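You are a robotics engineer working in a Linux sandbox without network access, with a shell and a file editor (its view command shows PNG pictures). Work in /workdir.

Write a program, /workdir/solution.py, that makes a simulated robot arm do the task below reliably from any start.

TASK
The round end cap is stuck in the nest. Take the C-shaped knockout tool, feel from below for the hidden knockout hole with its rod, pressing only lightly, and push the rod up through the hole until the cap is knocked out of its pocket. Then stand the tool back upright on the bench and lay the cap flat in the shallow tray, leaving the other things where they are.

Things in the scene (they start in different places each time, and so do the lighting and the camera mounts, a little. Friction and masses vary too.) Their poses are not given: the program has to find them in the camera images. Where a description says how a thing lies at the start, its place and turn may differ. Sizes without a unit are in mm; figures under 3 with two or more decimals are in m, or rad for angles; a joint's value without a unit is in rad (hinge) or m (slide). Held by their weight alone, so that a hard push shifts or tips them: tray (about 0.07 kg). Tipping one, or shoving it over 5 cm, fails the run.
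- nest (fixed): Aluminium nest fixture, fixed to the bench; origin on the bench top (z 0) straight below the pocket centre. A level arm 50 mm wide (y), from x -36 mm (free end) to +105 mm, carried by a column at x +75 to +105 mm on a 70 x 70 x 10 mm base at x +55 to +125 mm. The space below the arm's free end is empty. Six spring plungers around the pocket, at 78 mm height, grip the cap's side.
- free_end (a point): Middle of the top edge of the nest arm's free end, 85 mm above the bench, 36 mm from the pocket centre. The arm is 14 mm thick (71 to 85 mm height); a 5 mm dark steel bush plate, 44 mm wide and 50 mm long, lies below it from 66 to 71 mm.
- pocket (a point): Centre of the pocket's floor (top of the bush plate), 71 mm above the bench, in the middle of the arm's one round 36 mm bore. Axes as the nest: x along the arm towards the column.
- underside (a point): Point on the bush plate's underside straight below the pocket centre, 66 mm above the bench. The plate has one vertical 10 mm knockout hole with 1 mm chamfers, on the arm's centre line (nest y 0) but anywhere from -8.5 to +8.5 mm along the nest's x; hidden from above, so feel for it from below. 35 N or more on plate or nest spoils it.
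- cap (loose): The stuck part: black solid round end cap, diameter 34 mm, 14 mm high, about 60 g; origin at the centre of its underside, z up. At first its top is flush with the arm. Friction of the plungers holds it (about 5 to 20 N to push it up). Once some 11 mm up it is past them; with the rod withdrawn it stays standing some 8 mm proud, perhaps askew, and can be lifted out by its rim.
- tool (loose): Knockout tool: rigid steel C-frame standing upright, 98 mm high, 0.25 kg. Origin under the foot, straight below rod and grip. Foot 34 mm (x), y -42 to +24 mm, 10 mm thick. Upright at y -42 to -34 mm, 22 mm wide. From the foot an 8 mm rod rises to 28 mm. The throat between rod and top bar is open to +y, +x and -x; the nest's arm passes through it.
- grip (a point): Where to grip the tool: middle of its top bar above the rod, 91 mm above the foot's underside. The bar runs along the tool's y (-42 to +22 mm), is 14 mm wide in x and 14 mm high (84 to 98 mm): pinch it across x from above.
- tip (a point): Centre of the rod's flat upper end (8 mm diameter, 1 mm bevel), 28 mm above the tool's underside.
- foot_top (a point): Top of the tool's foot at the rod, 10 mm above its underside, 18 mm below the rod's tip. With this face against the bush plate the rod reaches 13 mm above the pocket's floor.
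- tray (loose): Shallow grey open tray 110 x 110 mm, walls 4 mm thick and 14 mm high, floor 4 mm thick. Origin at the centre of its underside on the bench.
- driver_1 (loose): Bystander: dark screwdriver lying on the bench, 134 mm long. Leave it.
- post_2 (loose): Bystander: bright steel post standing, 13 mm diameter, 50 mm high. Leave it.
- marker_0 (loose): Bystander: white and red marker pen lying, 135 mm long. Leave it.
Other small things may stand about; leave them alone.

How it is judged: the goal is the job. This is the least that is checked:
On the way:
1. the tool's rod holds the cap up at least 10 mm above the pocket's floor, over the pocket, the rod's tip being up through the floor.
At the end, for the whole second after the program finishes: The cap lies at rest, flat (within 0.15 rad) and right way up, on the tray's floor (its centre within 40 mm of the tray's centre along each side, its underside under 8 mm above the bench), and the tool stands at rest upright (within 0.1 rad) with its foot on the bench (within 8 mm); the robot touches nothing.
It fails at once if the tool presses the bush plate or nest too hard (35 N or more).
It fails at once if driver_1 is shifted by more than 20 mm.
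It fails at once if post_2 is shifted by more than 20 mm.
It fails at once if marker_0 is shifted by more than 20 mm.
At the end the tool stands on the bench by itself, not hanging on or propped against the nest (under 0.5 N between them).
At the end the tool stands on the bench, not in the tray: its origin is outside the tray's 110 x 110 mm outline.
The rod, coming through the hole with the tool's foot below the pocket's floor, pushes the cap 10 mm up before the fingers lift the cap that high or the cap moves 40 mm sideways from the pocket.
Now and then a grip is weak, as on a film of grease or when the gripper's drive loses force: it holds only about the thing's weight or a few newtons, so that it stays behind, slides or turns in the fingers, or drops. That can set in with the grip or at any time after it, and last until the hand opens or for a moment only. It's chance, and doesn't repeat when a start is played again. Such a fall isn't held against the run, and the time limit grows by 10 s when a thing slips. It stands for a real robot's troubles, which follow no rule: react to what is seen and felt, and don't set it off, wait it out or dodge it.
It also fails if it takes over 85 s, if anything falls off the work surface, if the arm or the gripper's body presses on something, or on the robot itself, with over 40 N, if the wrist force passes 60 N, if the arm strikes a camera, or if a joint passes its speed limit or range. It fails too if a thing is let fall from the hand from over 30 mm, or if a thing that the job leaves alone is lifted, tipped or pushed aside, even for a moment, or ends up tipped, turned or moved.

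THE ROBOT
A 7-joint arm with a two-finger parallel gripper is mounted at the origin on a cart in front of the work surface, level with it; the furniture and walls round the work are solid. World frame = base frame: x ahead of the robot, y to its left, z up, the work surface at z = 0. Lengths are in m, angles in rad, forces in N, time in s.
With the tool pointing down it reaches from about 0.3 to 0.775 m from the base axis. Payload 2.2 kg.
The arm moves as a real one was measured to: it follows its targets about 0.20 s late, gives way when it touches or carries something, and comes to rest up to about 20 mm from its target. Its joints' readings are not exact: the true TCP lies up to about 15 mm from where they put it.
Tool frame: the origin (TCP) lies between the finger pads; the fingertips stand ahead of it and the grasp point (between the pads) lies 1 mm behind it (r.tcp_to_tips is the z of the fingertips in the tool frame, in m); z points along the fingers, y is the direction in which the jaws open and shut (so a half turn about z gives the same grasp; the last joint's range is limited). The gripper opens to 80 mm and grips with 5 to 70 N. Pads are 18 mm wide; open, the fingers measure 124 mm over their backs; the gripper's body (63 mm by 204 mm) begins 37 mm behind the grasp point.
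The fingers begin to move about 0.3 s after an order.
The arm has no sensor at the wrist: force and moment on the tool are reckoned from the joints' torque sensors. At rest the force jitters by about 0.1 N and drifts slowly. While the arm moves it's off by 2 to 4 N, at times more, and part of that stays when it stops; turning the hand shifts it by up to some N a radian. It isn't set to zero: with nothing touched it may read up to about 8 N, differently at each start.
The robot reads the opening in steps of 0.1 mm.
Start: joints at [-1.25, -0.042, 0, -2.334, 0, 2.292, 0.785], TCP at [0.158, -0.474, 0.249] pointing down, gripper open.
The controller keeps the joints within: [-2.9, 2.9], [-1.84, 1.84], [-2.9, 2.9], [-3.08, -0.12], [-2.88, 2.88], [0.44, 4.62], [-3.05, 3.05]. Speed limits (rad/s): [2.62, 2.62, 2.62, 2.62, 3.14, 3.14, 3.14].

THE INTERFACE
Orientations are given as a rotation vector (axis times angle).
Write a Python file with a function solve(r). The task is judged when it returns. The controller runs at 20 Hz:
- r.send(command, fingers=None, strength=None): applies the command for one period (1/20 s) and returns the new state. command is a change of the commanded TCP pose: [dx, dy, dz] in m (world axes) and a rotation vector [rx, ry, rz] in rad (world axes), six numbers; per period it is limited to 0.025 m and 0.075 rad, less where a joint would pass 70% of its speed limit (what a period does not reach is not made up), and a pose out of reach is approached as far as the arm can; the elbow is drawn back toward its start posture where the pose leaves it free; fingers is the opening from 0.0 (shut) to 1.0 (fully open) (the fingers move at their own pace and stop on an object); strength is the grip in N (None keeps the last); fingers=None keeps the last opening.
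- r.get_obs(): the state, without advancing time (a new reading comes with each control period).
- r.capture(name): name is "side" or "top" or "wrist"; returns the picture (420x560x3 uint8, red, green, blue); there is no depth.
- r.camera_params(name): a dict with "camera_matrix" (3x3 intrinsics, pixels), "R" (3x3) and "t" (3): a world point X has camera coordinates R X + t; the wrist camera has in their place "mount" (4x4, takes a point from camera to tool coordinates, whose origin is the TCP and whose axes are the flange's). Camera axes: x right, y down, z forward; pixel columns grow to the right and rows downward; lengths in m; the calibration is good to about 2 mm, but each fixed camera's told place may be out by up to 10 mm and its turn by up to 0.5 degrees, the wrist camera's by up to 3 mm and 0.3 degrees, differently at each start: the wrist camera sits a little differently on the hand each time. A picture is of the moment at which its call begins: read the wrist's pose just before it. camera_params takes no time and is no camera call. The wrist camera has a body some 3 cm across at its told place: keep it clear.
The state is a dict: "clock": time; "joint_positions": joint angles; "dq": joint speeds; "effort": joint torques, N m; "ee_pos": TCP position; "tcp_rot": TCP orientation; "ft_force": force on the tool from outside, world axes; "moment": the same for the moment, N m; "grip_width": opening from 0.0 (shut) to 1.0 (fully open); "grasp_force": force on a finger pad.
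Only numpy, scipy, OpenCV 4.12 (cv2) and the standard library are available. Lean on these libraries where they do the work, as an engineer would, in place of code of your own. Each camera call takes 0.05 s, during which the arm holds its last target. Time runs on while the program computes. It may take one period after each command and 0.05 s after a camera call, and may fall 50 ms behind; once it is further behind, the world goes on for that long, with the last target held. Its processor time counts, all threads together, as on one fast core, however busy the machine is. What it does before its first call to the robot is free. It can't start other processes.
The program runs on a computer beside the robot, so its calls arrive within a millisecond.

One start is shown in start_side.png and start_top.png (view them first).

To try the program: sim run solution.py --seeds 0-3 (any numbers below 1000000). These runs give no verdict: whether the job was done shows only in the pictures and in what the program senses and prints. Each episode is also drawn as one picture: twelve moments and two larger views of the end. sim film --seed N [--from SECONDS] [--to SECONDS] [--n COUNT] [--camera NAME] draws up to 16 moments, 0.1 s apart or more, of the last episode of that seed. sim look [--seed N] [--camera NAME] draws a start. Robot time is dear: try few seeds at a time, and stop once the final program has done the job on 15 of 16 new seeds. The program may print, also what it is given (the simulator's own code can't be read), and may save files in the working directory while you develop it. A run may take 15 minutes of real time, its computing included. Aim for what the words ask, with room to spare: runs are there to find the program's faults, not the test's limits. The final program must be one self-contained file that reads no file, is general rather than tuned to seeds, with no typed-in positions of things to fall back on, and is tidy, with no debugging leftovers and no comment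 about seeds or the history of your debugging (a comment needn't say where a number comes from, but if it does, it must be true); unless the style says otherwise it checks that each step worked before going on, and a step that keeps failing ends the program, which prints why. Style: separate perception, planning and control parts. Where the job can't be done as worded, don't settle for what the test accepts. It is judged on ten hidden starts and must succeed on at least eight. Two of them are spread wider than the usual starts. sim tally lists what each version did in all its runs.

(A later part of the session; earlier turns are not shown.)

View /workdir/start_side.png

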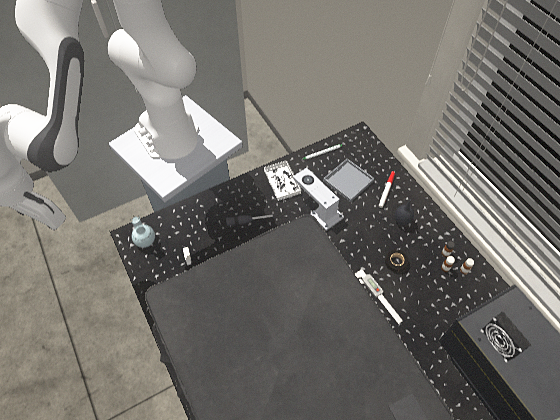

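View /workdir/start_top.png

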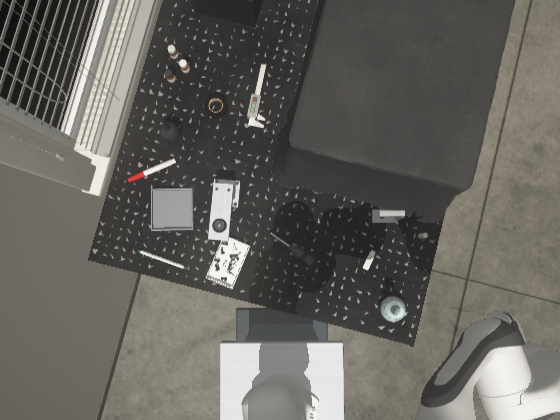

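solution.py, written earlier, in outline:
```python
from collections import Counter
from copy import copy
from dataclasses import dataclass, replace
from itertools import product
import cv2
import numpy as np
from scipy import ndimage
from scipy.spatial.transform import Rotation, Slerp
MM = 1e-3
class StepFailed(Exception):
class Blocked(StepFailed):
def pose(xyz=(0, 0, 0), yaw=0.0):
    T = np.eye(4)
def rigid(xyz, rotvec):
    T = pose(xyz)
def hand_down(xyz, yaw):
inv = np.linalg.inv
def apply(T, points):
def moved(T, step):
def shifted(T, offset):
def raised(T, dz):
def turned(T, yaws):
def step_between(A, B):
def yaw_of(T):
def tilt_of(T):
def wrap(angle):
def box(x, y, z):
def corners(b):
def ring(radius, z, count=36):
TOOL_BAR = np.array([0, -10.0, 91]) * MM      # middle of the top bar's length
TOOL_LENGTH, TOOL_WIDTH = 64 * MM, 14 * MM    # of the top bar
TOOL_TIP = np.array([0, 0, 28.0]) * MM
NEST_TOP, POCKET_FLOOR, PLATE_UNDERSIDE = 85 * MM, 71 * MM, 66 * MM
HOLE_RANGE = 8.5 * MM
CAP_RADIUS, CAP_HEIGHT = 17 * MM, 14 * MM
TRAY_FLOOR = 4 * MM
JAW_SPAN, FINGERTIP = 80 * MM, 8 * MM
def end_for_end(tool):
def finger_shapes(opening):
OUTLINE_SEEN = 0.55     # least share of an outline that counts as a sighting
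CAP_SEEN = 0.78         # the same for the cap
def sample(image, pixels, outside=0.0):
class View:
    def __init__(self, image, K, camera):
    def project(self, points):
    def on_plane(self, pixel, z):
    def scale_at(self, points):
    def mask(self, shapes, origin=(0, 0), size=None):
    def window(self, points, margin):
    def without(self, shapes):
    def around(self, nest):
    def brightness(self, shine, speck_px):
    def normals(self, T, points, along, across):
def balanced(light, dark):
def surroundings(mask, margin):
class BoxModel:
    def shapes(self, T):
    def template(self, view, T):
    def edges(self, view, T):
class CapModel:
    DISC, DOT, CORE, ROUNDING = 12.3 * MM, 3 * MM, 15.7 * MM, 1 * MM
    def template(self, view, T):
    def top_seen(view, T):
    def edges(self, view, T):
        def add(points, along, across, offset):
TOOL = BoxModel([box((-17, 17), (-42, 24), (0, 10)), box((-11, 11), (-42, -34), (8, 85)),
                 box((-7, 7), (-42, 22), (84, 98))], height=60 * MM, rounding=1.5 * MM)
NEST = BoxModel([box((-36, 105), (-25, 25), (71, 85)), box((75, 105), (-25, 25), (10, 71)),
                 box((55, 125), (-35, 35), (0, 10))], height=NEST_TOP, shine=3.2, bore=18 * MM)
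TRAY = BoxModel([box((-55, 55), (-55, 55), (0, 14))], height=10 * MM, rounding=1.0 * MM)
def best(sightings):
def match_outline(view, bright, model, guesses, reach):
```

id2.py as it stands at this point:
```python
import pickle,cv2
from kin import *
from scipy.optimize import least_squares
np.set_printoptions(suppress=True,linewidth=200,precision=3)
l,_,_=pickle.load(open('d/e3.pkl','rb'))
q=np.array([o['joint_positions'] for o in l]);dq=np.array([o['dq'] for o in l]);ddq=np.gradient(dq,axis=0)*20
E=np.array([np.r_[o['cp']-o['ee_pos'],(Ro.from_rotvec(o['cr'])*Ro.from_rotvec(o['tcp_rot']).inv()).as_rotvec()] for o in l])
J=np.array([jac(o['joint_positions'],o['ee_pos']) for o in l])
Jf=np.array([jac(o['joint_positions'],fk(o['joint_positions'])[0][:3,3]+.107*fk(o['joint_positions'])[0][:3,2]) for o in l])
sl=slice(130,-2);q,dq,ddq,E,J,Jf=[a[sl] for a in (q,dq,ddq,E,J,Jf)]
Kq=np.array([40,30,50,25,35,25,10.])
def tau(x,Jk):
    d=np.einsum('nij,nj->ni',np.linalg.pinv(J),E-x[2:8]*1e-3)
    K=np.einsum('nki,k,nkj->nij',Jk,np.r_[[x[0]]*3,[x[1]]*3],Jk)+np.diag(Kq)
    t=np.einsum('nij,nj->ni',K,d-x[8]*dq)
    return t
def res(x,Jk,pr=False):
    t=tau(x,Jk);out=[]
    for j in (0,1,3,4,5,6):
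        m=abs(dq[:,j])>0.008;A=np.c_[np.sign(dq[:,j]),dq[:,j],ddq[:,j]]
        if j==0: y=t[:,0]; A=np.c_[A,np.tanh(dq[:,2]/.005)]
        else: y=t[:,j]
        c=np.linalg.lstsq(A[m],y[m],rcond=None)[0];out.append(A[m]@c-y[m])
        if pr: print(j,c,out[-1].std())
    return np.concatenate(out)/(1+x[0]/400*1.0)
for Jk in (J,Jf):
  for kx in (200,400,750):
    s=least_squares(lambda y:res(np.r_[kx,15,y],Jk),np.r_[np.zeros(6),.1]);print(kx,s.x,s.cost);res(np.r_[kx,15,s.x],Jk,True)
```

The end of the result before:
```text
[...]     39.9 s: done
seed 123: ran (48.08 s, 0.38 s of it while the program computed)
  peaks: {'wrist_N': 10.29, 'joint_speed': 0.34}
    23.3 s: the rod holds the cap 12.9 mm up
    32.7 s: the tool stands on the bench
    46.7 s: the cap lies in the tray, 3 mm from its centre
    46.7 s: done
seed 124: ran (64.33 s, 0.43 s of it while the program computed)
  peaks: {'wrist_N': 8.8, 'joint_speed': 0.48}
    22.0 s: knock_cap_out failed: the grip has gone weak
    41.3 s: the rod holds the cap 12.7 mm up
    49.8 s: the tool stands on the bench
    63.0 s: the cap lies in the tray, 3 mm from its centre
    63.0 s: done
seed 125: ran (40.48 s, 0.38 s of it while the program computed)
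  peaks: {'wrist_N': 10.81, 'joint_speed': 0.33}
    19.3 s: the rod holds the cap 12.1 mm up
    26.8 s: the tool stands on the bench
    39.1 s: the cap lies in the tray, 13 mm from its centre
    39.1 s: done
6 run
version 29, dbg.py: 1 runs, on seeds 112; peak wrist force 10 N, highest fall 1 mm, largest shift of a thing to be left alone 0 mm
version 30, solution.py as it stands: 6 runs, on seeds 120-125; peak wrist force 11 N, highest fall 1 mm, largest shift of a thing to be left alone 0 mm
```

```bash
cd /workdir; sim film --seed 120 --from 22.6 --to 24.1 --n 16 --camera wrist; cp $(ls -t pics/part_*_120.png | head -1) d/ep.png; cp $(ls -t pics/film_*_122.png | head -1) d/ep2.png
```

View /workdir/d/ep.png

View /workdir/d/ep2.png

```text
picture: /workdir/pics/part_8_120.png
```

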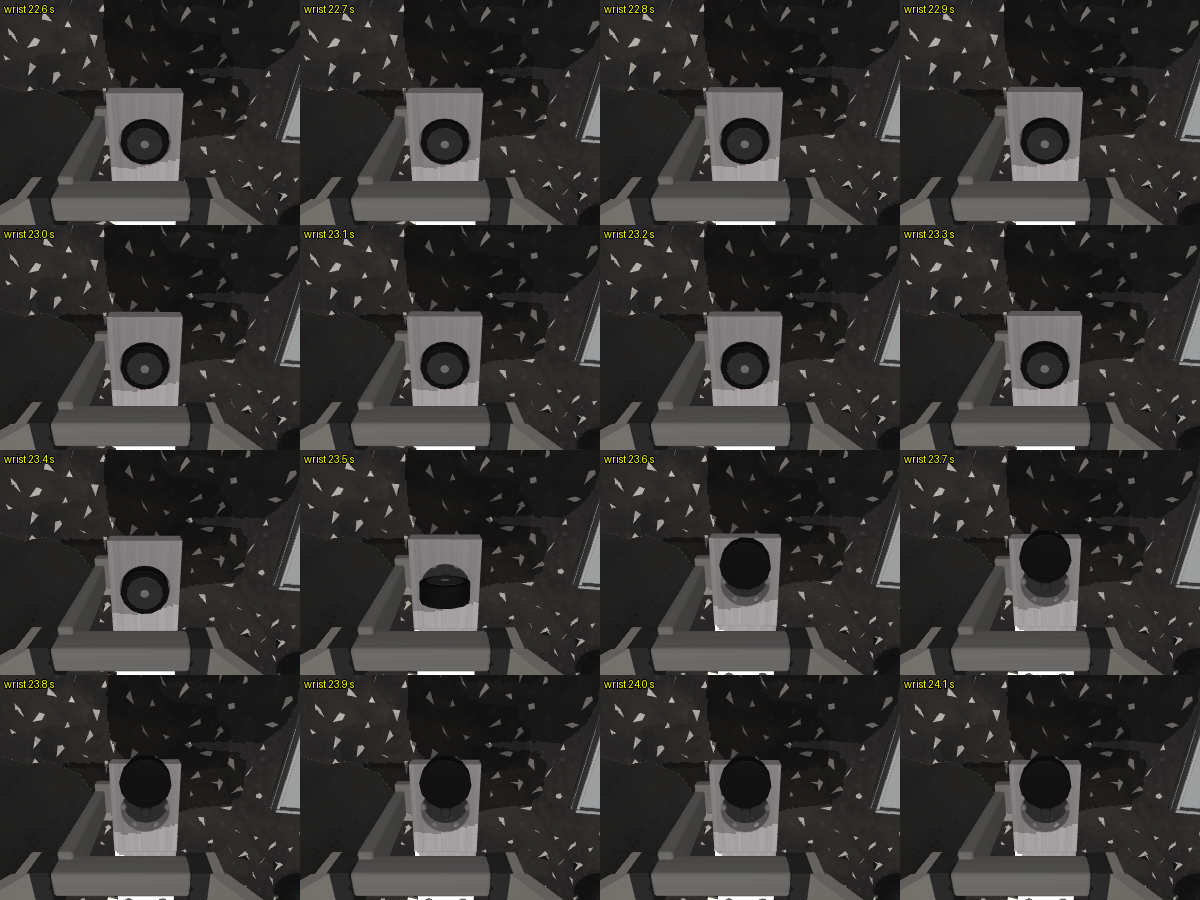

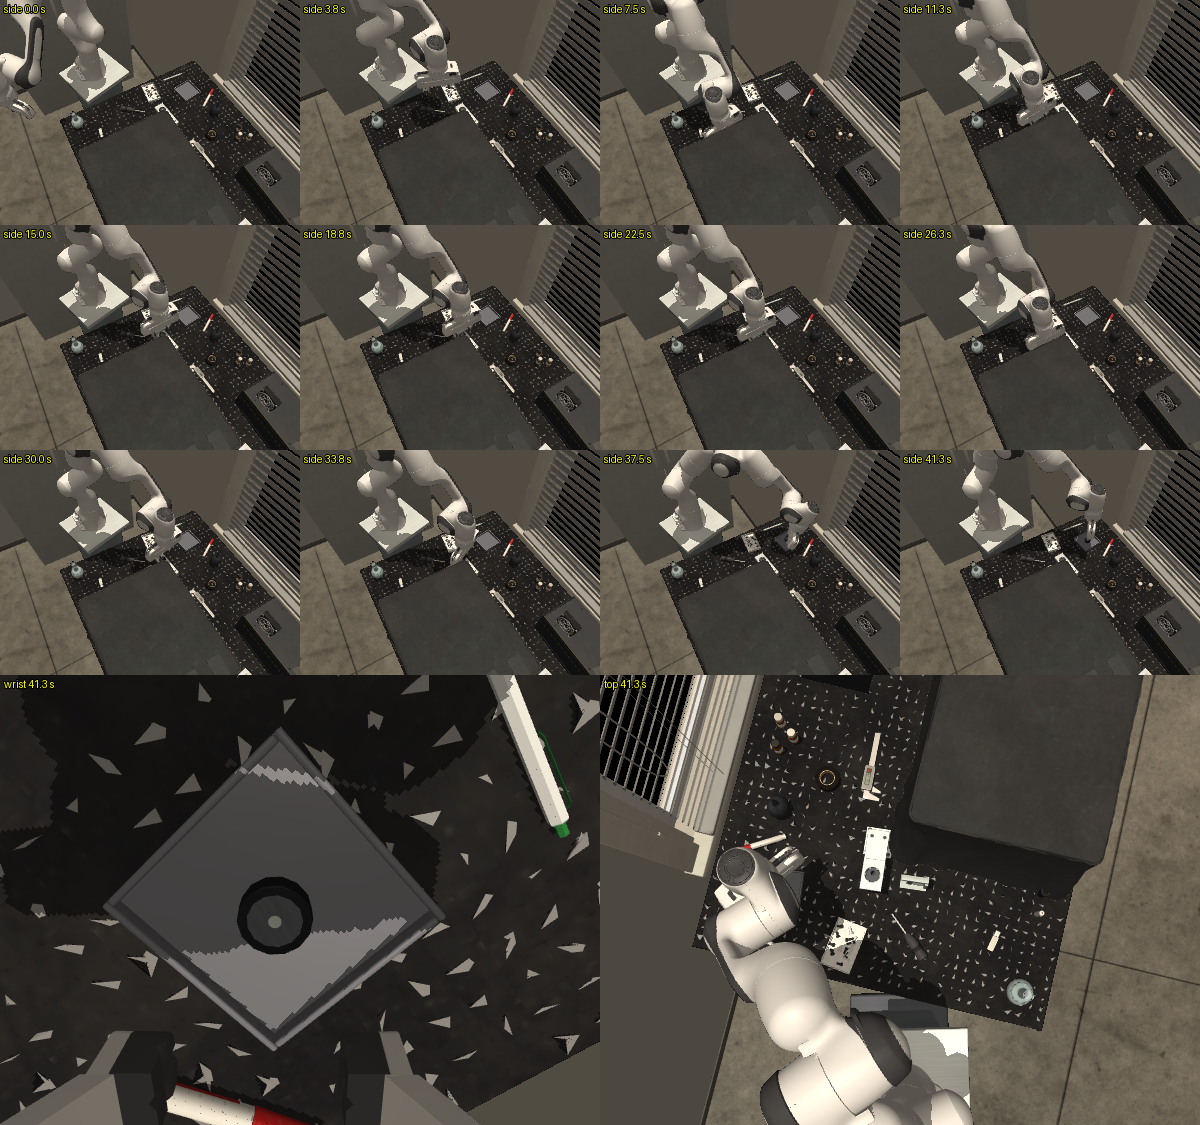

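```bash
cd /workdir; cat > t_rel.py <<'E'
import pickle,glob
from solution import *
np.set_printoptions(suppress=True,linewidth=200,precision=1)
rows=[]
for f in glob.glob('d/r*.pkl'):
    log,shots=pickle.load(open(f,'rb'))
    P=[o for o in log if o['tag']=='push_cap' and o.get('rod')]
    if not P: continue
    R=[o for o in P if .076<o['rod'][0][2]<.079]
    if not R: continue
    N=None;caps=[];TT=None
    for s in shots:
        for n,T in s[4]:
            if n=='NEST' and not caps: N=T
            if n=='TOOL' and not caps: TT=T
            if n=='CAP': caps.append(T)
    if not caps: continue
    c=inv(N)@caps[0];t=inv(N)@TT
    rows.append((R[0]['rod'][0][0]*1e3,f,'y %.1f'%(R[0]['rod'][0][1]*1e3),'load %.1f'%max(o['rod'][1] for o in P if o['rod'][0][2]<.079),'cap',c[:3,3]*1e3,np.degrees(np.arcsin(c[:2,2])),'tool tilt',np.degrees(t[:2,2])))
for r in sorted(rows,key=lambda r:r[0]): print('%.1f'%r[0],*r[1:])
E
python3 t_rel.py; python3 -c "import mujoco" 
```

```text
-5.7 d/r5.pkl y 1.0 load 6.7 cap [-2.9  0.8 84. ] [ 42.  -10.7] tool tilt [0.3 0.1]
-5.7 d/r112.pkl y 1.3 load 6.8 cap [-2.4  1.  83.6] [ 42.9 -10.5] tool tilt [0.5 0.1]
-5.5 d/r3.pkl y 0.6 load 6.5 cap [-1.3 -0.4 82.8] [30.2 -3.9] tool tilt [ 0.2 -0. ]
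-5.0 d/r13.pkl y 0.1 load 9.4 cap [-3.   0.8 88. ] [ 61.  -20.6] tool tilt [1.7 0.1]
-4.7 d/r11.pkl y 1.3 load 9.3 cap [-1.2 -0.  83.5] [30.4 -5.1] tool tilt [0.4 0.1]
-2.3 d/r17.pkl y -0.1 load 5.4 cap [-0.5 -0.6 83.6] [28.2 -1.8] tool tilt [0.5 0.1]
-0.3 d/r19.pkl y 0.5 load 6.5 cap [ 0.3 -0.3 83.4] [0.7 0.1] tool tilt [ 1.2 -0.3]
-0.0 d/r12.pkl y 0.8 load 7.8 cap [-1.3 -0.3 84.9] [4.4 0.8] tool tilt [ 1.1 -0.4]
1.0 d/r7.pkl y 0.2 load 6.4 cap [ 6.3 -0.8 76.8] [ 1.7 -0.2] tool tilt [0.2 0.1]
2.0 d/r1.pkl y -0.5 load 27.0 cap [ 6.2 -0.6 76.8] [ 1.4 -0.5] tool tilt [0.3 0.1]
2.3 d/r107.pkl y -0.2 load 5.9 cap [ 1.8 -0.9 83.2] [-0.1  0.1] tool tilt [-0. -0.]
2.7 d/r10.pkl y 0.5 load 5.9 cap [ 0.1 -0.4 83.5] [-7.4 -3.2] tool tilt [0.2 0.1]
3.8 d/r15.pkl y 0.9 load 7.3 cap [ 0.5 -0.4 83.8] [-7.  -5.2] tool tilt [0.3 0.1]
4.7 d/r16.pkl y 0.4 load 7.0 cap [-0.2 -0.3 84.1] [-9.6 -0.2] tool tilt [-0.2 -0. ]
5.5 d/r14.pkl y -1.0 load 7.6 cap [ 0.6 -1.5 83.7] [-10.7   2. ] tool tilt [ 0.1 -0.2]
6.0 d/r4.pkl y 0.4 load 7.2 cap [ 3.  -1.1 76.9] [ 1.7 -0.2] tool tilt [0.3 0.2]
6.0 d/r2.pkl y 0.5 load 7.4 cap [ 2.  -3.  76.9] [ 1.6 -0.1] tool tilt [0.2 0.1]
6.8 d/r102.pkl y 0.1 load 7.0 cap [ 4.6  0.3 85.8] [-46.9 -10. ] tool tilt [ 0.6 -0.3]
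8.1 d/r9.pkl y -0.4 load 8.1 cap [ 3.1 -0.4 83.1] [-31.5  -5. ] tool tilt [ 0.6 -0.2]
11.0 d/r18.pkl y 0.4 load 6.4 cap [ 4.1  1.1 82.4] [-30.   -4.7] tool tilt [ 0.5 -0.2]
11.2 d/r6.pkl y 0.0 load 7.6 cap [ 2.1 -1.  81.8] [-18.9   2.1] tool tilt [0.3 0. ]
```

```bash
cd /workdir; cat > x_flip.py <<'E'

import pickle
np.set_printoptions(suppress=True,linewidth=200,precision=0)
def solve(r):
    j=Job(r);a=j.arm;j.survey();j.measure_nest();j.take_tool();j.bring_rod_under_plate()
    rod=Rod(a,j.nest,j.held,lambda:None);rod.find_hole();a.stop();err=rod.height_error
    a.hold(.2);hole=rod.tip;print('hole',hole*1e3);a.watch_pads=False;trials=[]
    def at(z,al,dx=0): return j.nest@rigid((hole[0]+dx,hole[1],z+err),(0,al,0))@pose(-TOOL_TIP)
    try:
      for al in ALPHAS:
        if a.clock>77: break
        j.carry(at(.0695,al),speed=.04,max_force=25);a.settle(.7*MM,.5)
        rod=Rod(a,j.nest,j.held,lambda:None);rod.height_error=err
        frames=[];op=rod.press;n=[0]
        def press(e,xy=None):
            x=op(e,xy)
            if rod.tip[2]>.0755:
                v,h=j.cameras.wrist();frames.append((a.clock,rod.tip,rod.load,v,h))
            return x
        rod.press=press
        try: rod.push_cap()
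        except StepFailed as e: print(e)
        a.stop();trials.append((al,frames));v,h=j.cameras.wrist()
        sh,cap=locate_cap_in_nest(v.without(TOOL.shapes(h@j.held)[1:]),j.nest);c=inv(j.nest)@cap
        print('%.1f al %.2f tip'%(a.clock,al),rod.tip*1e3,'cap %.2f'%sh,c[:3,3]*1e3,np.degrees(np.arcsin(c[:2,2])))
        if sh<CAP_SEEN: break
        j.carry(at(.070,al),at(.060,0),at(.042,0,-hole[0]),speed=.06,max_force=25);a.hold(.1)
        rod=Rod(a,j.nest,j.held,lambda:None);rod.height_error=err;e=5
        while rod.tip[2]>.033 and e<36:
            v=rod.press(-e,np.array([0,hole[1]]))/PERIOD;e+=1.5 if v>-.01 else -.5
        print('  pressed',e,rod.tip*1e3);a.stop()
        j.carry(at(.063,0),speed=.07,max_force=45);a.settle(1*MM,.4);j.measure_grip()
    finally: pickle.dump((j.nest,j.held,[(al,[(t,tip,l,v.grey,v.K,v.camera,v.hidden,h) for t,tip,l,v,h in f]) for al,f in trials]),open('d/flip.pkl','wb'))
E
cat > t_flip.py <<'E'
import pickle,sys
from solution import *
N,held,trials=pickle.load(open(sys.argv[1],'rb'));rows=[]
for al,F in trials:
    out=[];ims=[]
    for t,tip,l,g,K,cam,hid,h in F:
        v=View(np.dstack([g]*3).astype('u1'),K,cam);v.hidden=hid
        sh,cap=locate_cap_in_nest(v.without(TOOL.shapes(h@held)[1:]),N);c=inv(N)@cap
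        out.append('%.0f:%.0f/%.0f%s'%(tip[2]*1e3-71,apply(c,[0,0,.007])[2]*1e3-78,np.degrees(np.arctan2(c[0,2],c[2,2])),'' if sh>.78 else '?'))
    print('%.2f'%al,' '.join(out))
E
(cat solution.py; echo "ALPHAS=[-.15,.15,0,-.15,.15,0,0,-.15,.15,0,0,0]"; cat x_flip.py) > xf.py; sim run xf.py --seeds 120 | grep -v drawn; python3 t_flip.py d/flip.pkl
```

```text
seed 120: stopped at 10.96 s: the program stopped with an error, or used up its computing time (10.96 s, 0.36 s of it while the program computed)
  peaks (forces smoothed over 0.04 s; joint_speed as a share of its limit): {'wrist_N': 1.66, 'joint_speed': 0.35}
  printed:
    Traceback (most recent call last):
      File "/workdir/xf.py", line 1577, in solve
        j=Job(r);a=j.arm;j.survey();j.measure_nest();j.take_tool();j.bring_rod_under_plate()
                                                     ~~~~~~~~~~~^^
      File "/workdir/xf.py", line 1319, in take_tool
        self.lift_tool()
        ~~~~~~~~~~~~~~^^
      File "/workdir/xf.py", line 1324, in lift_tool
        self.arm.move(raised(self.arm.target, 12 * MM), speed=0.06)
        ~~~~~~~~~~~~~^^^^^^^^^^^^^^^^^^^^^^^^^^^^^^^^^^^^^^^^^^^^^^
      File "/workdir/xf.py", line 963, in move
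        self.tick(target)
        ~~~~~~~~~^^^^^^^^
      File "/workdir/xf.py", line 928, in tick
        self.check_fingers()
        ~~~~~~~~~~~~~~~~~~^^
      File "/workdir/xf.py", line 940, in check_fingers
        raise StepFailed("the grip has gone weak")
    program.StepFailed: the grip has gone weak
1 run
Traceback (most recent call last):
  File "/workdir/t_flip.py", line 3, in <module>
    N,held,trials=pickle.load(open(sys.argv[1],'rb'));rows=[]
                              ~~~~^^^^^^^^^^^^^^^^^^
FileNotFoundError: [Errno 2] No such file or directory: 'd/flip.pkl'
```

```bash
cd /workdir; sim run xf.py --seeds 120 | grep -v drawn; python3 t_flip.py d/flip.pkl
```

```text
seed 120: ran (26.97 s, 0.37 s of it while the program computed)
  peaks (forces smoothed over 0.04 s; joint_speed as a share of its limit): {'wrist_N': 9.11, 'joint_speed': 0.4}
  printed:
    hole [ 3. -0. 71.]
    25.6 al -0.15 tip [ 2.  1. 82.] cap 0.73 [-25.  -1.  91.] [ 74. -13.]
1 run
-0.15 5:5/-3 5:6/-2 5:6/-2 6:7/-2 6:7/-2 6:7/-2 6:7/-2 6:7/-2 7:7/-2 8:16/-32 9:17/67? 11:14/72 11:12/98? 11:12/98? 11:12/99? 11:12/97?
```

```bash
cd /workdir; which gcc cc tcc g++ clang; cat > t_films.py <<'E'
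import subprocess,cv2,numpy as np
T={100:21.9,101:21.3,103:23.2,104:23.1,105:21.6,106:21.3,107:21.6,108:24.9,109:23.6,110:23.9,111:21.1,113:28.1,114:21.9,121:21.3,122:20.7,123:23.3,124:41.3,125:19.3}
rows=[]
for s,t in T.items():
    o=subprocess.run(f'sim film --seed {s} --from {t-1.5:.1f} --to {t:.1f} --n 16 --camera wrist',shell=True,capture_output=True,text=True).stdout
    im=cv2.imread(o.split()[-1]);fr=[im[225*(i//4):225*(i//4+1),300*(i%4):300*(i%4+1)][85:180,100:195].copy() for i in range(16)]
    r=np.hstack(fr);r=(255*(r/255)**.6).astype('u1');cv2.putText(r,str(s),(0,12),0,.5,(0,0,255),2);rows.append(r)
cv2.imwrite('d/m.png',np.vstack(rows))
E
python3 t_films.py
```

View /workdir/d/m.png

```text
which: no gcc in (/usr/local/sbin:/usr/local/bin:/usr/sbin:/usr/bin:/sbin:/bin)
which: no cc in (/usr/local/sbin:/usr/local/bin:/usr/sbin:/usr/bin:/sbin:/bin)
which: no tcc in (/usr/local/sbin:/usr/local/bin:/usr/sbin:/usr/bin:/sbin:/bin)
which: no g++ in (/usr/local/sbin:/usr/local/bin:/usr/sbin:/usr/bin:/sbin:/bin)
which: no clang in (/usr/local/sbin:/usr/local/bin:/usr/sbin:/usr/bin:/sbin:/bin)
```

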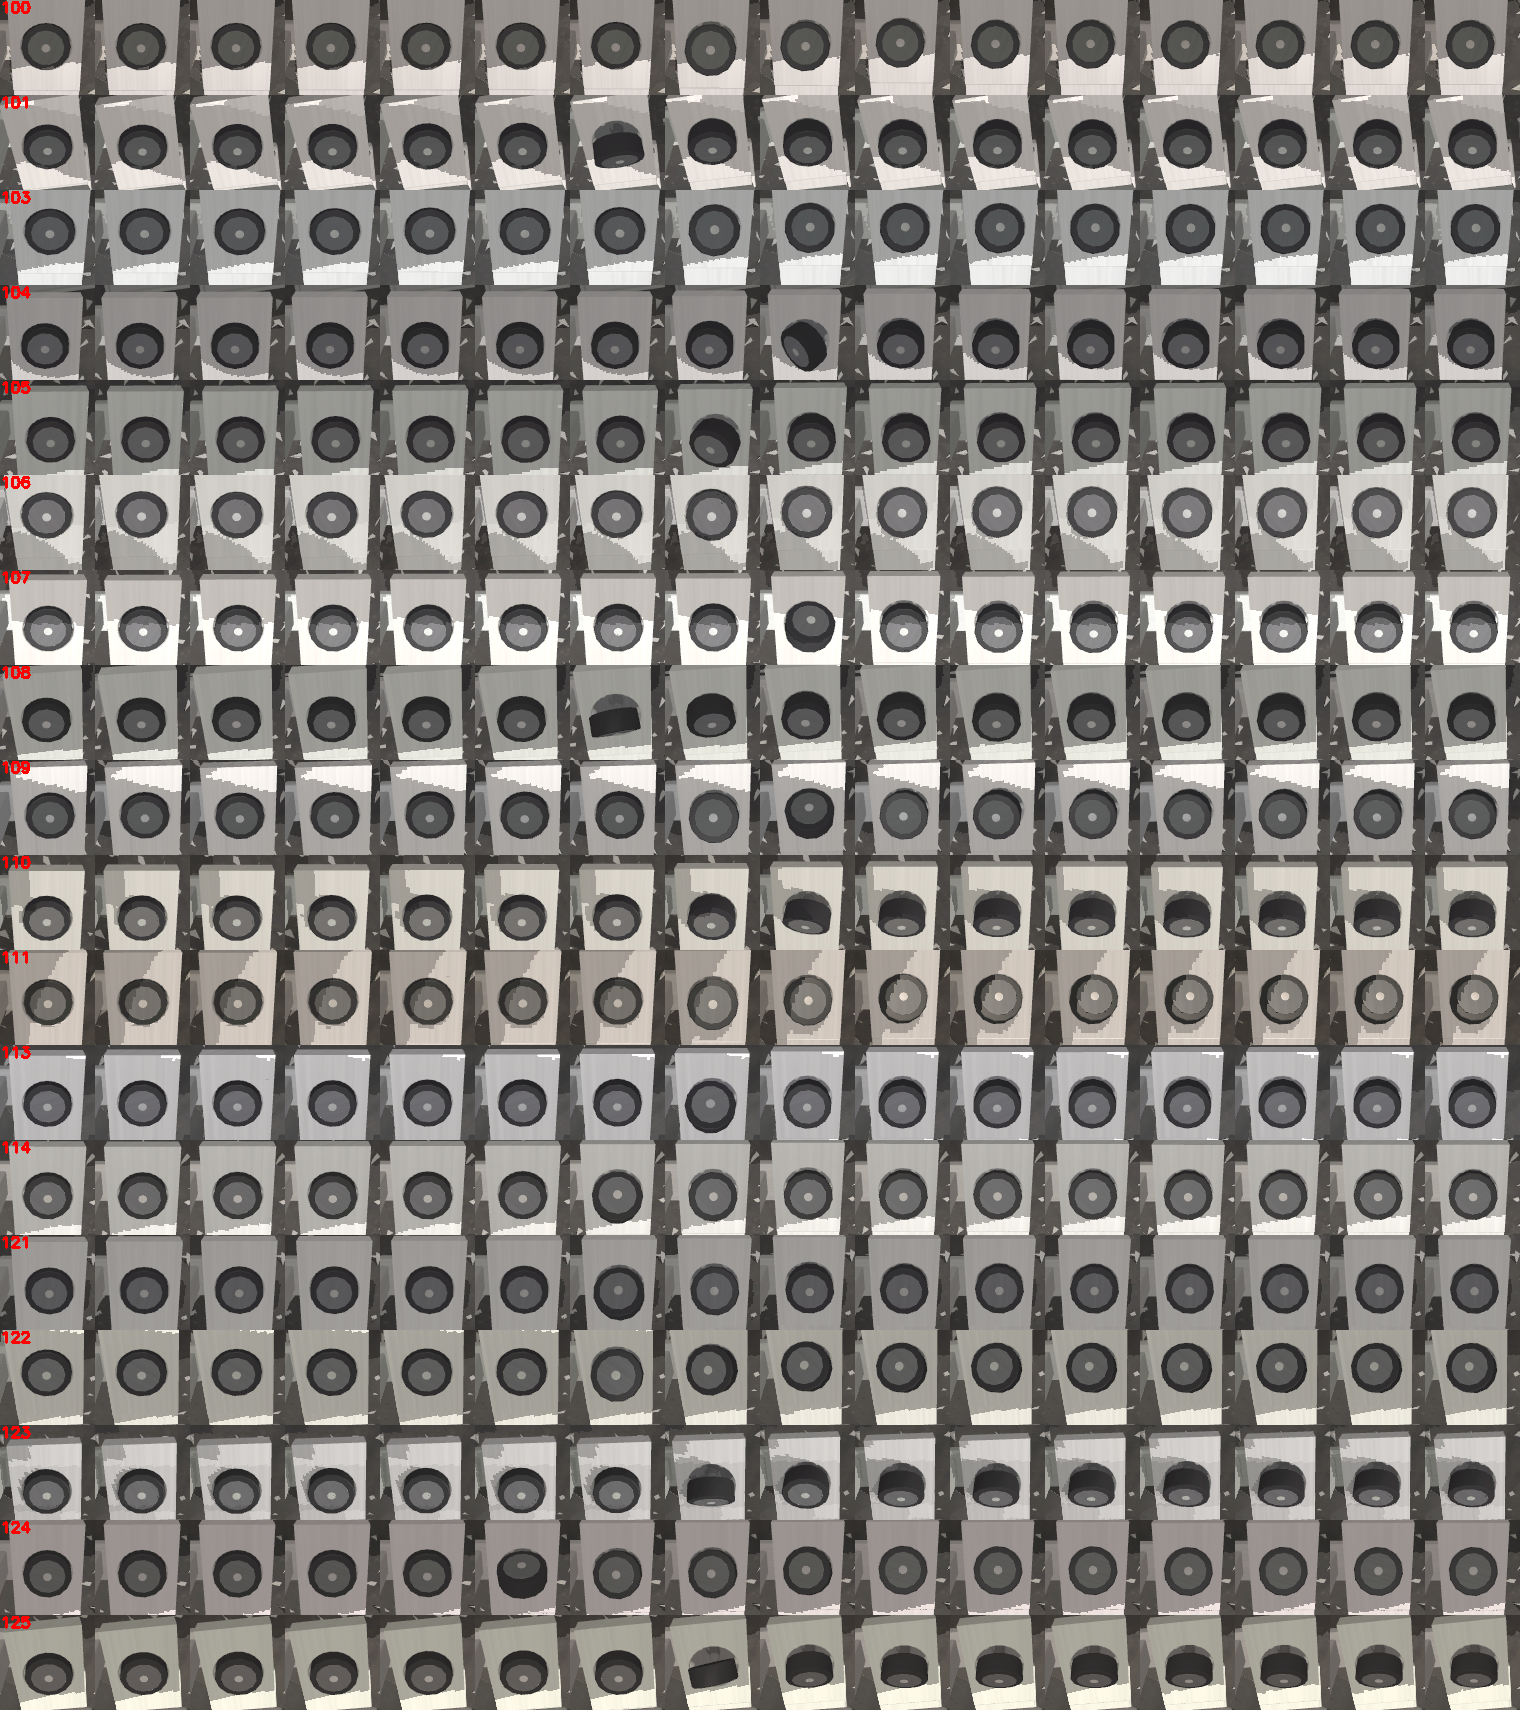

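```bash
cd /workdir; (cat solution.py; echo "ALPHAS=[.08,.08,.08,.08,.04,.04,.04,0,0,0]"; cat x_flip.py) > xf.py; sim run xf.py --seeds 120 | grep -v drawn; python3 t_flip.py d/flip.pkl; cp d/flip.pkl d/flip_b.pkl
```

```text
seed 120: ran (25.87 s, 0.37 s of it while the program computed)
  peaks (forces smoothed over 0.04 s; joint_speed as a share of its limit): {'wrist_N': 8.12, 'joint_speed': 0.35}
  printed:
    hole [ 3. -0. 71.]
    24.5 al 0.08 tip [ 4. -1. 82.] cap 0.23 [ -4. -14.  81.] [53. -3.]
1 run
0.08 5:5/-0 5:5/-1 6:6/-0 7:8/2? 10:9/75? 11:9/-25? 11:7/53? 11:4/51? 11:4/51?
```

```bash
cd /workdir; cat > t_fr.py <<'E'
import pickle,sys,cv2,numpy as np
rows=[]
for f in sys.argv[1:]:
  for al,F in pickle.load(open(f,'rb'))[2]:
    ims=[(255*(x[3][140:380,180:380]/255)**.6).astype('u1')[::2,::2].copy() for x in F][-12:]
    for im,x in zip(ims,F[-12:]): cv2.putText(im,'%.1f'%(x[1][2]*1e3-71),(0,12),0,.4,255)
    rows.append(np.hstack(ims+[ims[0]*0]*(12-len(ims))))
cv2.imwrite('d/m.png',cv2.resize(np.vstack(rows),None,fx=1.4,fy=1.4))
E
python3 t_fr.py d/flip_b.pkl
```

View /workdir/d/m.png

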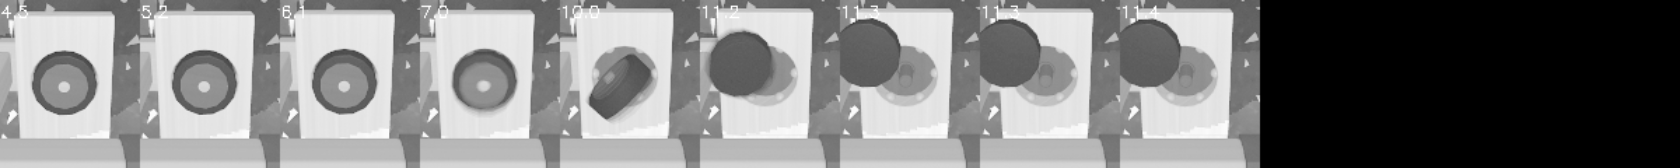

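```bash
cd /workdir; nproc; python3 - <<'E'
import pickle
for f in ('d/flip_b.pkl',):
    print([(round(x[1][2]*1e3-71,1),round(x[2],1)) for x in pickle.load(open(f,'rb'))[2][0][1]])
E
cat > hop.py <<'E'
import numpy as np
from scipy.spatial.transform import Rotation as Ro
def ring(r,z,n,ph=0):
    a=np.arange(n)*2*np.pi/n+ph;return np.c_[r*np.cos(a),r*np.sin(a),np.full(n,z)]
def cyl(p,r,h):
    rho=np.hypot(p[...,0],p[...,1])+1e-12;a=rho-r;b=np.abs(p[...,2])-h
    ap,bp=np.maximum(a,0),np.maximum(b,0);o=np.hypot(ap,bp);d=o+np.minimum(np.maximum(a,b),0)
    nr=np.where(o>0,ap/(o+1e-15),a>b);nz=np.where(o>0,bp/(o+1e-15),a<=b)*np.sign(p[...,2])
    return d,np.stack([nr*p[...,0]/rho,nr*p[...,1]/rho,nz],-1)
def cross(a,b): return np.stack([a[...,1]*b[...,2]-a[...,2]*b[...,1],a[...,2]*b[...,0]-a[...,0]*b[...,2],a[...,0]*b[...,1]-a[...,1]*b[...,0]],-1)
def sim(x,y,ax,ay,mu,N0,dl,vr=.012,va=.028,rb=.004,muw=.4,damp=1.,seed=0,z0=.004):
    x,y,ax,ay,mu,N0,dl,vr,va,rb,muw,damp=[np.array(a,float) for a in np.broadcast_arrays(x,y,ax,ay,mu,N0,dl,vr,va,rb,muw,damp)];n=len(x)
    g=np.random.default_rng(seed);m=.06;I=np.array([5.3e-6,5.3e-6,8.7e-6]);dt=1e-4;kc=1.5e4
    U=ring(1,0,6,np.pi/6);Rr=Ro.from_rotvec(np.c_[ax,ay,0*x]).as_matrix()
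    rodp=np.einsum('nij,kj->nki',Rr,np.vstack([ring(.003,0,8),ring(.004,-.001,8,.39)]))
    tip=np.c_[x,y,.071+z0-rodp[...,2].max(1)];p=np.tile([0,0,.078+z0],(n,1));R=np.tile(np.eye(3),(n,1,1));v=np.zeros((n,3));w=v.copy()
    N0=N0[:,None]*(1+.02*g.normal(size=(n,6)));s=np.maximum(dl[:,None]-N0/kc,0);sv=s*0;ft=np.zeros((n,22,3));rim=np.vstack([ring(.017,z,28) for z in(-.007,.007)]);mouth=ring(.018,.085,28)
    rel=np.zeros(n,bool);tr=np.zeros(n);peak=np.zeros(n);hop=np.zeros(n);load=np.zeros(n);t6=np.zeros(n);t=0;F0=np.zeros(n)
    while t<1.0 and not (rel&(t-tr>.35)).all():
        t+=dt;sp=np.where(rel&(t-tr>.03),np.where((tip[:,2]<.084)&(tip[:,2]>.071),va,0),vr);tip[:,2]+=sp*dt
        ball=U*(.017-dl[:,None]+rb[:,None]+s)[...,None]+[0,0,.078]
        P=np.concatenate([ball,rodp+tip[:,None]],1);V=np.concatenate([U*sv[...,None],np.zeros((n,16,3))+(sp[:,None]*[0,0,1.])[:,None]],1)
        d,nl=cyl((P-p[:,None])@R,.017,.007);nw=-nl@R.transpose(0,2,1);P[:,:6]+=nw[:,:6]*rb[:,None,None];d[:,:6]-=rb[:,None]
        r=P-p[:,None];vv=v[:,None]+cross(w[:,None],r)-V;vn=(vv*nw).sum(-1);fn=np.maximum(-kc*d-8*vn,0)*(d<0)
        ft-=1e4*dt*vv;ft-=nw*(ft*nw).sum(-1)[...,None];lim=fn*np.concatenate([mu[:,None]+np.zeros(6),muw[:,None]+np.zeros(16)],1)
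        ft*=np.minimum(1,lim/(np.sqrt((ft*ft).sum(-1))+1e-9))[...,None];f=ft+nw*fn[...,None]
        F=f.sum(1)-[0,0,m*9.81];M=cross(r,f).sum(1);load+=.02*(f[:,6:,2].sum(1)-load)
        sv+=dt*(-(f[:,:6]*U).sum(-1)-N0-damp[:,None]*sv)/.004;s+=sv*dt;sv[s<0]=0;s=np.maximum(s,0)
        Q=rim@R.transpose(0,2,1)+p[:,None];rho=np.hypot(Q[...,0],Q[...,1]);C=[]
        i,k=np.nonzero((rho>.018)&(Q[...,2]<.085));q=Q[i,k];a=rho[i,k]-.018;b=.085-q[:,2]
        C.append((i,q,np.minimum(a,b),np.where((a<b)[:,None],-q*[1,1,0]/rho[i,k][:,None],[0,0,1.])))
        i,k=np.nonzero(Q[...,2]<.071);C.append((i,Q[i,k],.071-Q[i,k,2],np.tile([0,0,1.],(len(i),1))))
        i,k=np.nonzero((np.abs(Q[...,:2]-tip[:,None,:2]).max(-1)<.007)&(Q[...,2]<tip[:,None,2]+.002));q=Q[i,k]
        d,nl=cyl(np.einsum('ni,nij->nj',q-tip[i],Rr[i])+[0,0,.01],.003,.009);j=d<.001;C.append((i[j],q[j],.001-d[j],np.einsum('nij,nj->ni',Rr[i[j]],nl[j])))
        L=(mouth-p[:,None])@R;i,k=np.nonzero((np.abs(L[...,2])<.007)&(np.hypot(L[...,0],L[...,1])<.017));d,nl=cyl(L[i,k],.017,.007);C.append((i,mouth[k],-d,-np.einsum('nij,nj->ni',R[i],nl)))
        i,q,pen,nw=[np.concatenate(c) for c in zip(*C)];r=q-p[i];vv=v[i]+cross(w[i],r);vn=(vv*nw).sum(-1);fn=np.maximum(6e3*pen-12*vn,0);vt=vv-nw*vn[:,None]
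        f=nw*fn[:,None]-vt*np.minimum(15,muw[i]*fn/(np.sqrt((vt*vt).sum(-1))+1e-9))[:,None];np.add.at(F,i,f);np.add.at(M,i,cross(r,f))
        v+=dt*F/m;wl=np.einsum('ni,nij->nj',w,R);wl+=dt*(np.einsum('ni,nij->nj',M,R)-cross(wl,I*wl))/I;w=np.einsum('nij,nj->ni',R,wl);p+=dt*v
        R=R+dt*cross(w[:,None],R.transpose(0,2,1)).transpose(0,2,1);R=1.5*R-.5*R@R.transpose(0,2,1)@R
        new=~rel&(p[:,2]>.087);tr[new]=t;rel|=new;tilt=np.degrees(np.arccos(np.clip(R[:,2,2],-1,1)));peak=np.maximum(peak,tilt)
        hop=np.where(t-tr<.1,np.maximum(hop,p[:,2]-.078),hop);e=(p[:,2]<.078+.006);t6[e]=tilt[e];F0[e]=load[e]
    return dict(peak=peak,end=tilt,hop=hop*1e3,t6=t6,load=F0)
if __name__=='__main__':
    import itertools,time;np.set_printoptions(suppress=True,linewidth=200,precision=0)
    xs=np.array([0,1,2,3,4,5,6.5,8.5]);S=[(mu,4.6/6/mu,E/(4.6/mu)) for mu in(.1,.2,.35) for E in(.012,.02,.035)]
    A=np.array([(x*1e-3,*s) for s in S for x in xs]);g=np.random.default_rng(0);n=len(A);t=time.time()
    o=sim(A[:,0],g.normal(0,.0004,n),g.normal(0,.005,n),g.normal(0,.005,n),A[:,1],A[:,2],A[:,3],vr=.015);print(time.time()-t)
    for k,s in enumerate(S):
        q=slice(8*k,8*k+8);print('mu %.2f N %.1f dl %.2f'%(s[0],s[1],s[2]*1e3),*[(a,o[a][q]) for a in o],sep='\n   ')
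E
python3 hop.py | sed 's/array//'
```

```text
4
[(np.float64(4.5), np.float64(4.9)), (np.float64(5.2), np.float64(4.7)), (np.float64(6.1), np.float64(4.2)), (np.float64(7.0), np.float64(0.4)), (np.float64(10.0), np.float64(-0.8)), (np.float64(11.2), np.float64(2.6)), (np.float64(11.3), np.float64(3.8)), (np.float64(11.3), np.float64(4.5)), (np.float64(11.4), np.float64(4.6))]
8.065874814987183
mu 0.10 N 7.7 dl 0.26
   ('peak', ([19., 19., 19., 26., 26., 27., 25., 25.]))
   ('end', ([ 0.,  0.,  1., 24., 26., 26., 25., 25.]))
   ('hop', ([11., 11., 11., 11., 11., 11., 11., 11.]))
   ('t6', ([0., 0., 1., 1., 1., 2., 3., 5.]))
   ('load', ([3., 3., 3., 3., 3., 3., 3., 2.]))
mu 0.10 N 7.7 dl 0.43
   ('peak', ([38., 39., 41., 58., 48., 53., 49., 32.]))
   ('end', ([ 3., 18.,  5., 58., 47., 53., 49., 32.]))
   ('hop', ([12., 12., 11., 11., 11., 11., 11., 10.]))
   ('t6', ([0., 0., 1., 1., 1., 2., 3., 5.]))
   ('load', ([5., 5., 5., 5., 5., 5., 5., 3.]))
mu 0.10 N 7.7 dl 0.76
   ('peak', ([46., 51., 43., 43., 35., 31., 34., 30.]))
   ('end', ([ 8., 20., 21., 26., 27., 31., 34., 28.]))
   ('hop', ([15., 14., 17., 15., 15., 16., 15., 14.]))
   ('t6', ([0., 0., 1., 1., 1., 2., 3., 5.]))
   ('load', ([5., 5., 5., 5., 5., 5., 5., 3.]))
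mu 0.20 N 3.8 dl 0.52
   ('peak', ([19., 20., 19., 27., 28., 27., 27., 27.]))
   ('end', ([ 0.,  0.,  2., 27., 28., 26., 26., 27.]))
   ('hop', ([10., 10., 10., 10., 10., 10., 11., 11.]))
   ('t6', ([0., 0., 1., 1., 2., 3., 7., 8.]))
   ('load', ([5., 5., 5., 5., 5., 5., 2., 1.]))
mu 0.20 N 3.8 dl 0.87
   ('peak', ([20., 13., 21., 21., 29., 22., 28., 28.]))
   ('end', ([ 0.,  0., 12., 20., 29., 20., 27., 28.]))
   ('hop', ([11., 13., 11., 12., 11., 12., 10., 11.]))
   ('t6', ([0., 0., 1., 1., 2., 3., 7., 8.]))
   ('load', ([5., 5., 5., 5., 5., 5., 2., 1.]))
mu 0.20 N 3.8 dl 1.52
   ('peak', ([100., 178.,  48.,  51.,  45.,  27.,  29.,  23.]))
   ('end', ([  0., 177.,  27.,  29.,  33.,  27.,  28.,  23.]))
   ('hop', ([21., 22., 14., 18., 15., 18., 12., 12.]))
   ('t6', ([0., 0., 1., 1., 2., 3., 7., 8.]))
   ('load', ([5., 5., 5., 5., 5., 5., 2., 1.]))
mu 0.35 N 2.2 dl 0.91
   ('peak', ([12., 10., 14., 25., 28., 28., 28., 27.]))
   ('end', ([ 2.,  0., 12., 24., 27., 27., 27., 27.]))
   ('hop', ([11., 10., 11., 10., 11., 10., 10., 10.]))
   ('t6', ([1., 1., 1., 2., 3., 7., 8., 8.]))
   ('load', ([5., 5., 5., 5., 5., 3., 3., 2.]))
mu 0.35 N 2.2 dl 1.52
   ('peak', ([20., 27., 24., 14., 28., 30., 29., 26.]))
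   ('end', ([ 3.,  4.,  4.,  0., 28., 30., 29., 26.]))
   ('hop', ([13., 13., 11., 13., 11., 11., 11., 10.]))
   ('t6', ([0., 1., 1., 2., 3., 7., 8., 8.]))
   ('load', ([5., 5., 5., 5., 5., 3., 3., 2.]))
mu 0.35 N 2.2 dl 2.66
   ('peak', ([44., 45., 49., 32., 32., 37., 35., 36.]))
   ('end', ([ 0.,  5.,  0.,  6., 32., 36., 35., 36.]))
   ('hop', ([20., 20., 19., 15., 10., 11., 11., 11.]))
   ('t6', ([0., 0., 1., 2., 4., 7., 8., 8.]))
   ('load', ([5., 5., 5., 5., 5., 3., 3., 2.]))
```

```bash
cd /workdir; cat > hop2.py <<'E'
import os;os.environ['OMP_NUM_THREADS']=os.environ['OPENBLAS_NUM_THREADS']='1'
from hop import *
from multiprocessing import Pool
np.set_printoptions(suppress=True,linewidth=200,precision=0)
xs=np.array([0,1,2,3,4,5,6.5,8.5])
def f(a):
    mu,dl,damp,rb=a;x=np.repeat(xs,12)*1e-3;n=len(x);g=np.random.default_rng(0)
    o=sim(x+g.normal(0,.0003,n),g.normal(0,.0005,n),g.normal(0,.005,n),g.normal(0,.005,n),mu,4.4/6/mu,dl*1e-3,vr=.015,damp=damp,rb=rb,z0=.003)
    r=lambda k:o[k].reshape(8,-1)
    return a,'peak',np.median(r('peak'),1),'flip',(r('end')>85).mean(1)*100,'hop',np.median(r('hop'),1),'t6',np.median(r('t6'),1)
for r in Pool(4).imap(f,[(mu,dl,d,rb) for mu,dls in((.1,(.5,1)),(.15,(.7,1,1.5)),(.25,(1,1.5,2))) for dl in dls for d,rb in((.3,.004),(.3,.003),(2,.004))]): print(*r)
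E
python3 hop2.py
```

```text
(0.1, 0.5, 0.3, 0.004) peak [44. 46. 47. 49. 57. 61. 53. 31.] flip [0. 0. 0. 0. 0. 0. 0. 0.] hop [13. 13. 13. 13. 12. 12. 12. 11.] t6 [0. 0. 1. 1. 1. 2. 3. 5.]
(0.1, 0.5, 0.3, 0.003) peak [30. 31. 30. 29. 30. 32. 31. 29.] flip [0. 0. 0. 0. 0. 0. 0. 0.] hop [11. 11. 11. 12. 12. 12. 11. 10.] t6 [0. 0. 1. 1. 1. 2. 3. 5.]
(0.1, 0.5, 2, 0.004) peak [44. 46. 47. 49. 55. 65. 54. 31.] flip [0. 0. 0. 0. 0. 0. 0. 0.] hop [13. 13. 13. 13. 12. 12. 12. 11.] t6 [0. 0. 1. 1. 1. 2. 3. 5.]
(0.1, 1, 0.3, 0.004) peak [57. 61. 58. 50. 45. 35. 39. 27.] flip [0. 0. 0. 0. 0. 0. 0. 0.] hop [17. 16. 17. 17. 17. 18. 18. 18.] t6 [0. 0. 1. 1. 1. 2. 3. 5.]
(0.1, 1, 0.3, 0.003) peak [40. 40. 39. 37. 33. 34. 39. 30.] flip [0. 0. 0. 0. 0. 0. 0. 0.] hop [14. 14. 15. 16. 18. 19. 17. 15.] t6 [0. 0. 1. 1. 1. 2. 3. 5.]
(0.1, 1, 2, 0.004) peak [56. 60. 56. 52. 47. 37. 37. 28.] flip [0. 0. 0. 0. 0. 0. 0. 0.] hop [17. 16. 17. 17. 17. 18. 18. 18.] t6 [0. 0. 1. 1. 1. 2. 3. 5.]
(0.15, 0.7, 0.3, 0.004) peak [21. 25. 24. 25. 26. 24. 24. 29.] flip [0. 0. 0. 0. 0. 0. 0. 0.] hop [12. 11. 11. 11. 11. 11. 10. 10.] t6 [0. 0. 1. 1. 2. 3. 5. 9.]
(0.15, 0.7, 0.3, 0.003) peak [25. 25. 24. 25. 23. 23. 24. 29.] flip [0. 0. 0. 0. 0. 0. 0. 0.] hop [11. 11. 11. 11. 11. 12. 10. 10.] t6 [0. 0. 1. 1. 2. 3. 5. 9.]
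(0.15, 0.7, 2, 0.004) peak [21. 25. 24. 25. 25. 25. 24. 29.] flip [0. 0. 0. 0. 0. 0. 0. 0.] hop [12. 11. 11. 11. 11. 11. 10. 10.] t6 [0. 0. 1. 1. 2. 3. 5. 9.]
(0.15, 1, 0.3, 0.004) peak [33. 39. 33. 29. 27. 26. 26. 28.] flip [0. 0. 0. 0. 0. 0. 0. 0.] hop [15. 13. 12. 13. 13. 14. 13. 12.] t6 [0. 0. 1. 1. 2. 3. 5. 9.]
(0.15, 1, 0.3, 0.003) peak [28. 28. 27. 27. 28. 27. 21. 26.] flip [0. 0. 0. 0. 0. 0. 0. 0.] hop [12. 12. 12. 13. 13. 14. 12. 10.] t6 [0. 0. 1. 1. 2. 3. 5. 9.]
(0.15, 1, 2, 0.004) peak [32. 38. 34. 31. 27. 24. 25. 29.] flip [0. 0. 0. 0. 0. 0. 0. 0.] hop [15. 13. 13. 13. 13. 14. 12. 12.] t6 [0. 0. 1. 1. 2. 3. 5. 9.]
(0.15, 1.5, 0.3, 0.004) peak [92. 63. 65. 58. 63. 46. 32. 33.] flip [50. 25. 33. 25. 42.  0.  0.  0.] hop [21. 17. 19. 18. 20. 22. 19. 18.] t6 [0. 0. 1. 1. 2. 3. 5. 9.]
(0.15, 1.5, 0.3, 0.003) peak [33. 34. 31. 29. 31. 29. 29. 31.] flip [0. 0. 0. 0. 0. 0. 0. 0.] hop [11. 11. 12. 15. 16. 20. 18. 15.] t6 [0. 0. 1. 1. 2. 3. 5. 9.]
(0.15, 1.5, 2, 0.004) peak [55. 56. 58. 55. 53. 38. 32. 33.] flip [17.  0. 25.  8.  0.  0.  0.  0.] hop [20. 16. 16. 16. 18. 20. 18. 17.] t6 [0. 0. 1. 1. 2. 3. 5. 9.]
(0.25, 1, 0.3, 0.004) peak [12. 13. 15. 16. 26. 26. 29. 28.] flip [0. 0. 0. 0. 0. 0. 0. 0.] hop [13. 12. 12. 12. 10. 10. 10. 10.] t6 [ 0.  0.  1.  2.  3.  5.  9. 10.]
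(0.25, 1, 0.3, 0.003) peak [12. 19. 17. 25. 25. 26. 28. 27.] flip [0. 0. 0. 0. 0. 0. 0. 0.] hop [13. 11. 11. 10. 10. 10. 10. 10.] t6 [ 0.  0.  1.  2.  3.  5.  9. 10.]
(0.25, 1, 2, 0.004) peak [12. 13. 16. 20. 26. 26. 29. 28.] flip [0. 0. 0. 0. 0. 0. 0. 0.] hop [12. 12. 12. 12. 10. 10. 10. 10.] t6 [ 0.  0.  1.  2.  3.  5.  9. 10.]
(0.25, 1.5, 0.3, 0.004) peak [48. 49. 49. 35. 29. 26. 28. 26.] flip [0. 0. 0. 0. 0. 0. 0. 0.] hop [18. 17. 17. 15. 12. 12. 10. 11.] t6 [ 0.  0.  1.  2.  3.  5.  9. 10.]
(0.25, 1.5, 0.3, 0.003) peak [13. 22. 17. 27. 28. 26. 29. 28.] flip [0. 0. 0. 0. 0. 0. 0. 0.] hop [15. 12. 12. 10. 11. 11. 11. 10.] t6 [ 0.  0.  1.  2.  3.  5.  9. 10.]
(0.25, 1.5, 2, 0.004) peak [38. 36. 40. 30. 29. 28. 28. 27.] flip [0. 0. 0. 0. 0. 0. 0. 0.] hop [16. 15. 16. 14. 12. 11. 10. 10.] t6 [ 0.  0.  1.  2.  3.  5.  9. 10.]
(0.25, 2, 0.3, 0.004) peak [179. 136. 177.  64.  51.  31.  32.  27.] flip [92. 50. 58. 17.  0.  0.  0.  0.] hop [23. 22. 23. 21. 15. 12. 10. 11.] t6 [ 0.  0.  1.  2.  3.  5.  9. 10.]
(0.25, 2, 0.3, 0.003) peak [29. 29. 25. 30. 31. 28. 32. 31.] flip [0. 0. 0. 0. 0. 0. 0. 0.] hop [13. 12. 12. 11. 11. 10. 11. 10.] t6 [ 0.  0.  1.  2.  3.  5.  9. 10.]
(0.25, 2, 2, 0.004) peak [44. 39. 46. 37. 33. 32. 32. 31.] flip [0. 0. 0. 0. 0. 0. 0. 0.] hop [18. 17. 18. 16. 13. 12. 10. 10.] t6 [ 0.  0.  1.  2.  3.  5.  9. 10.]
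```

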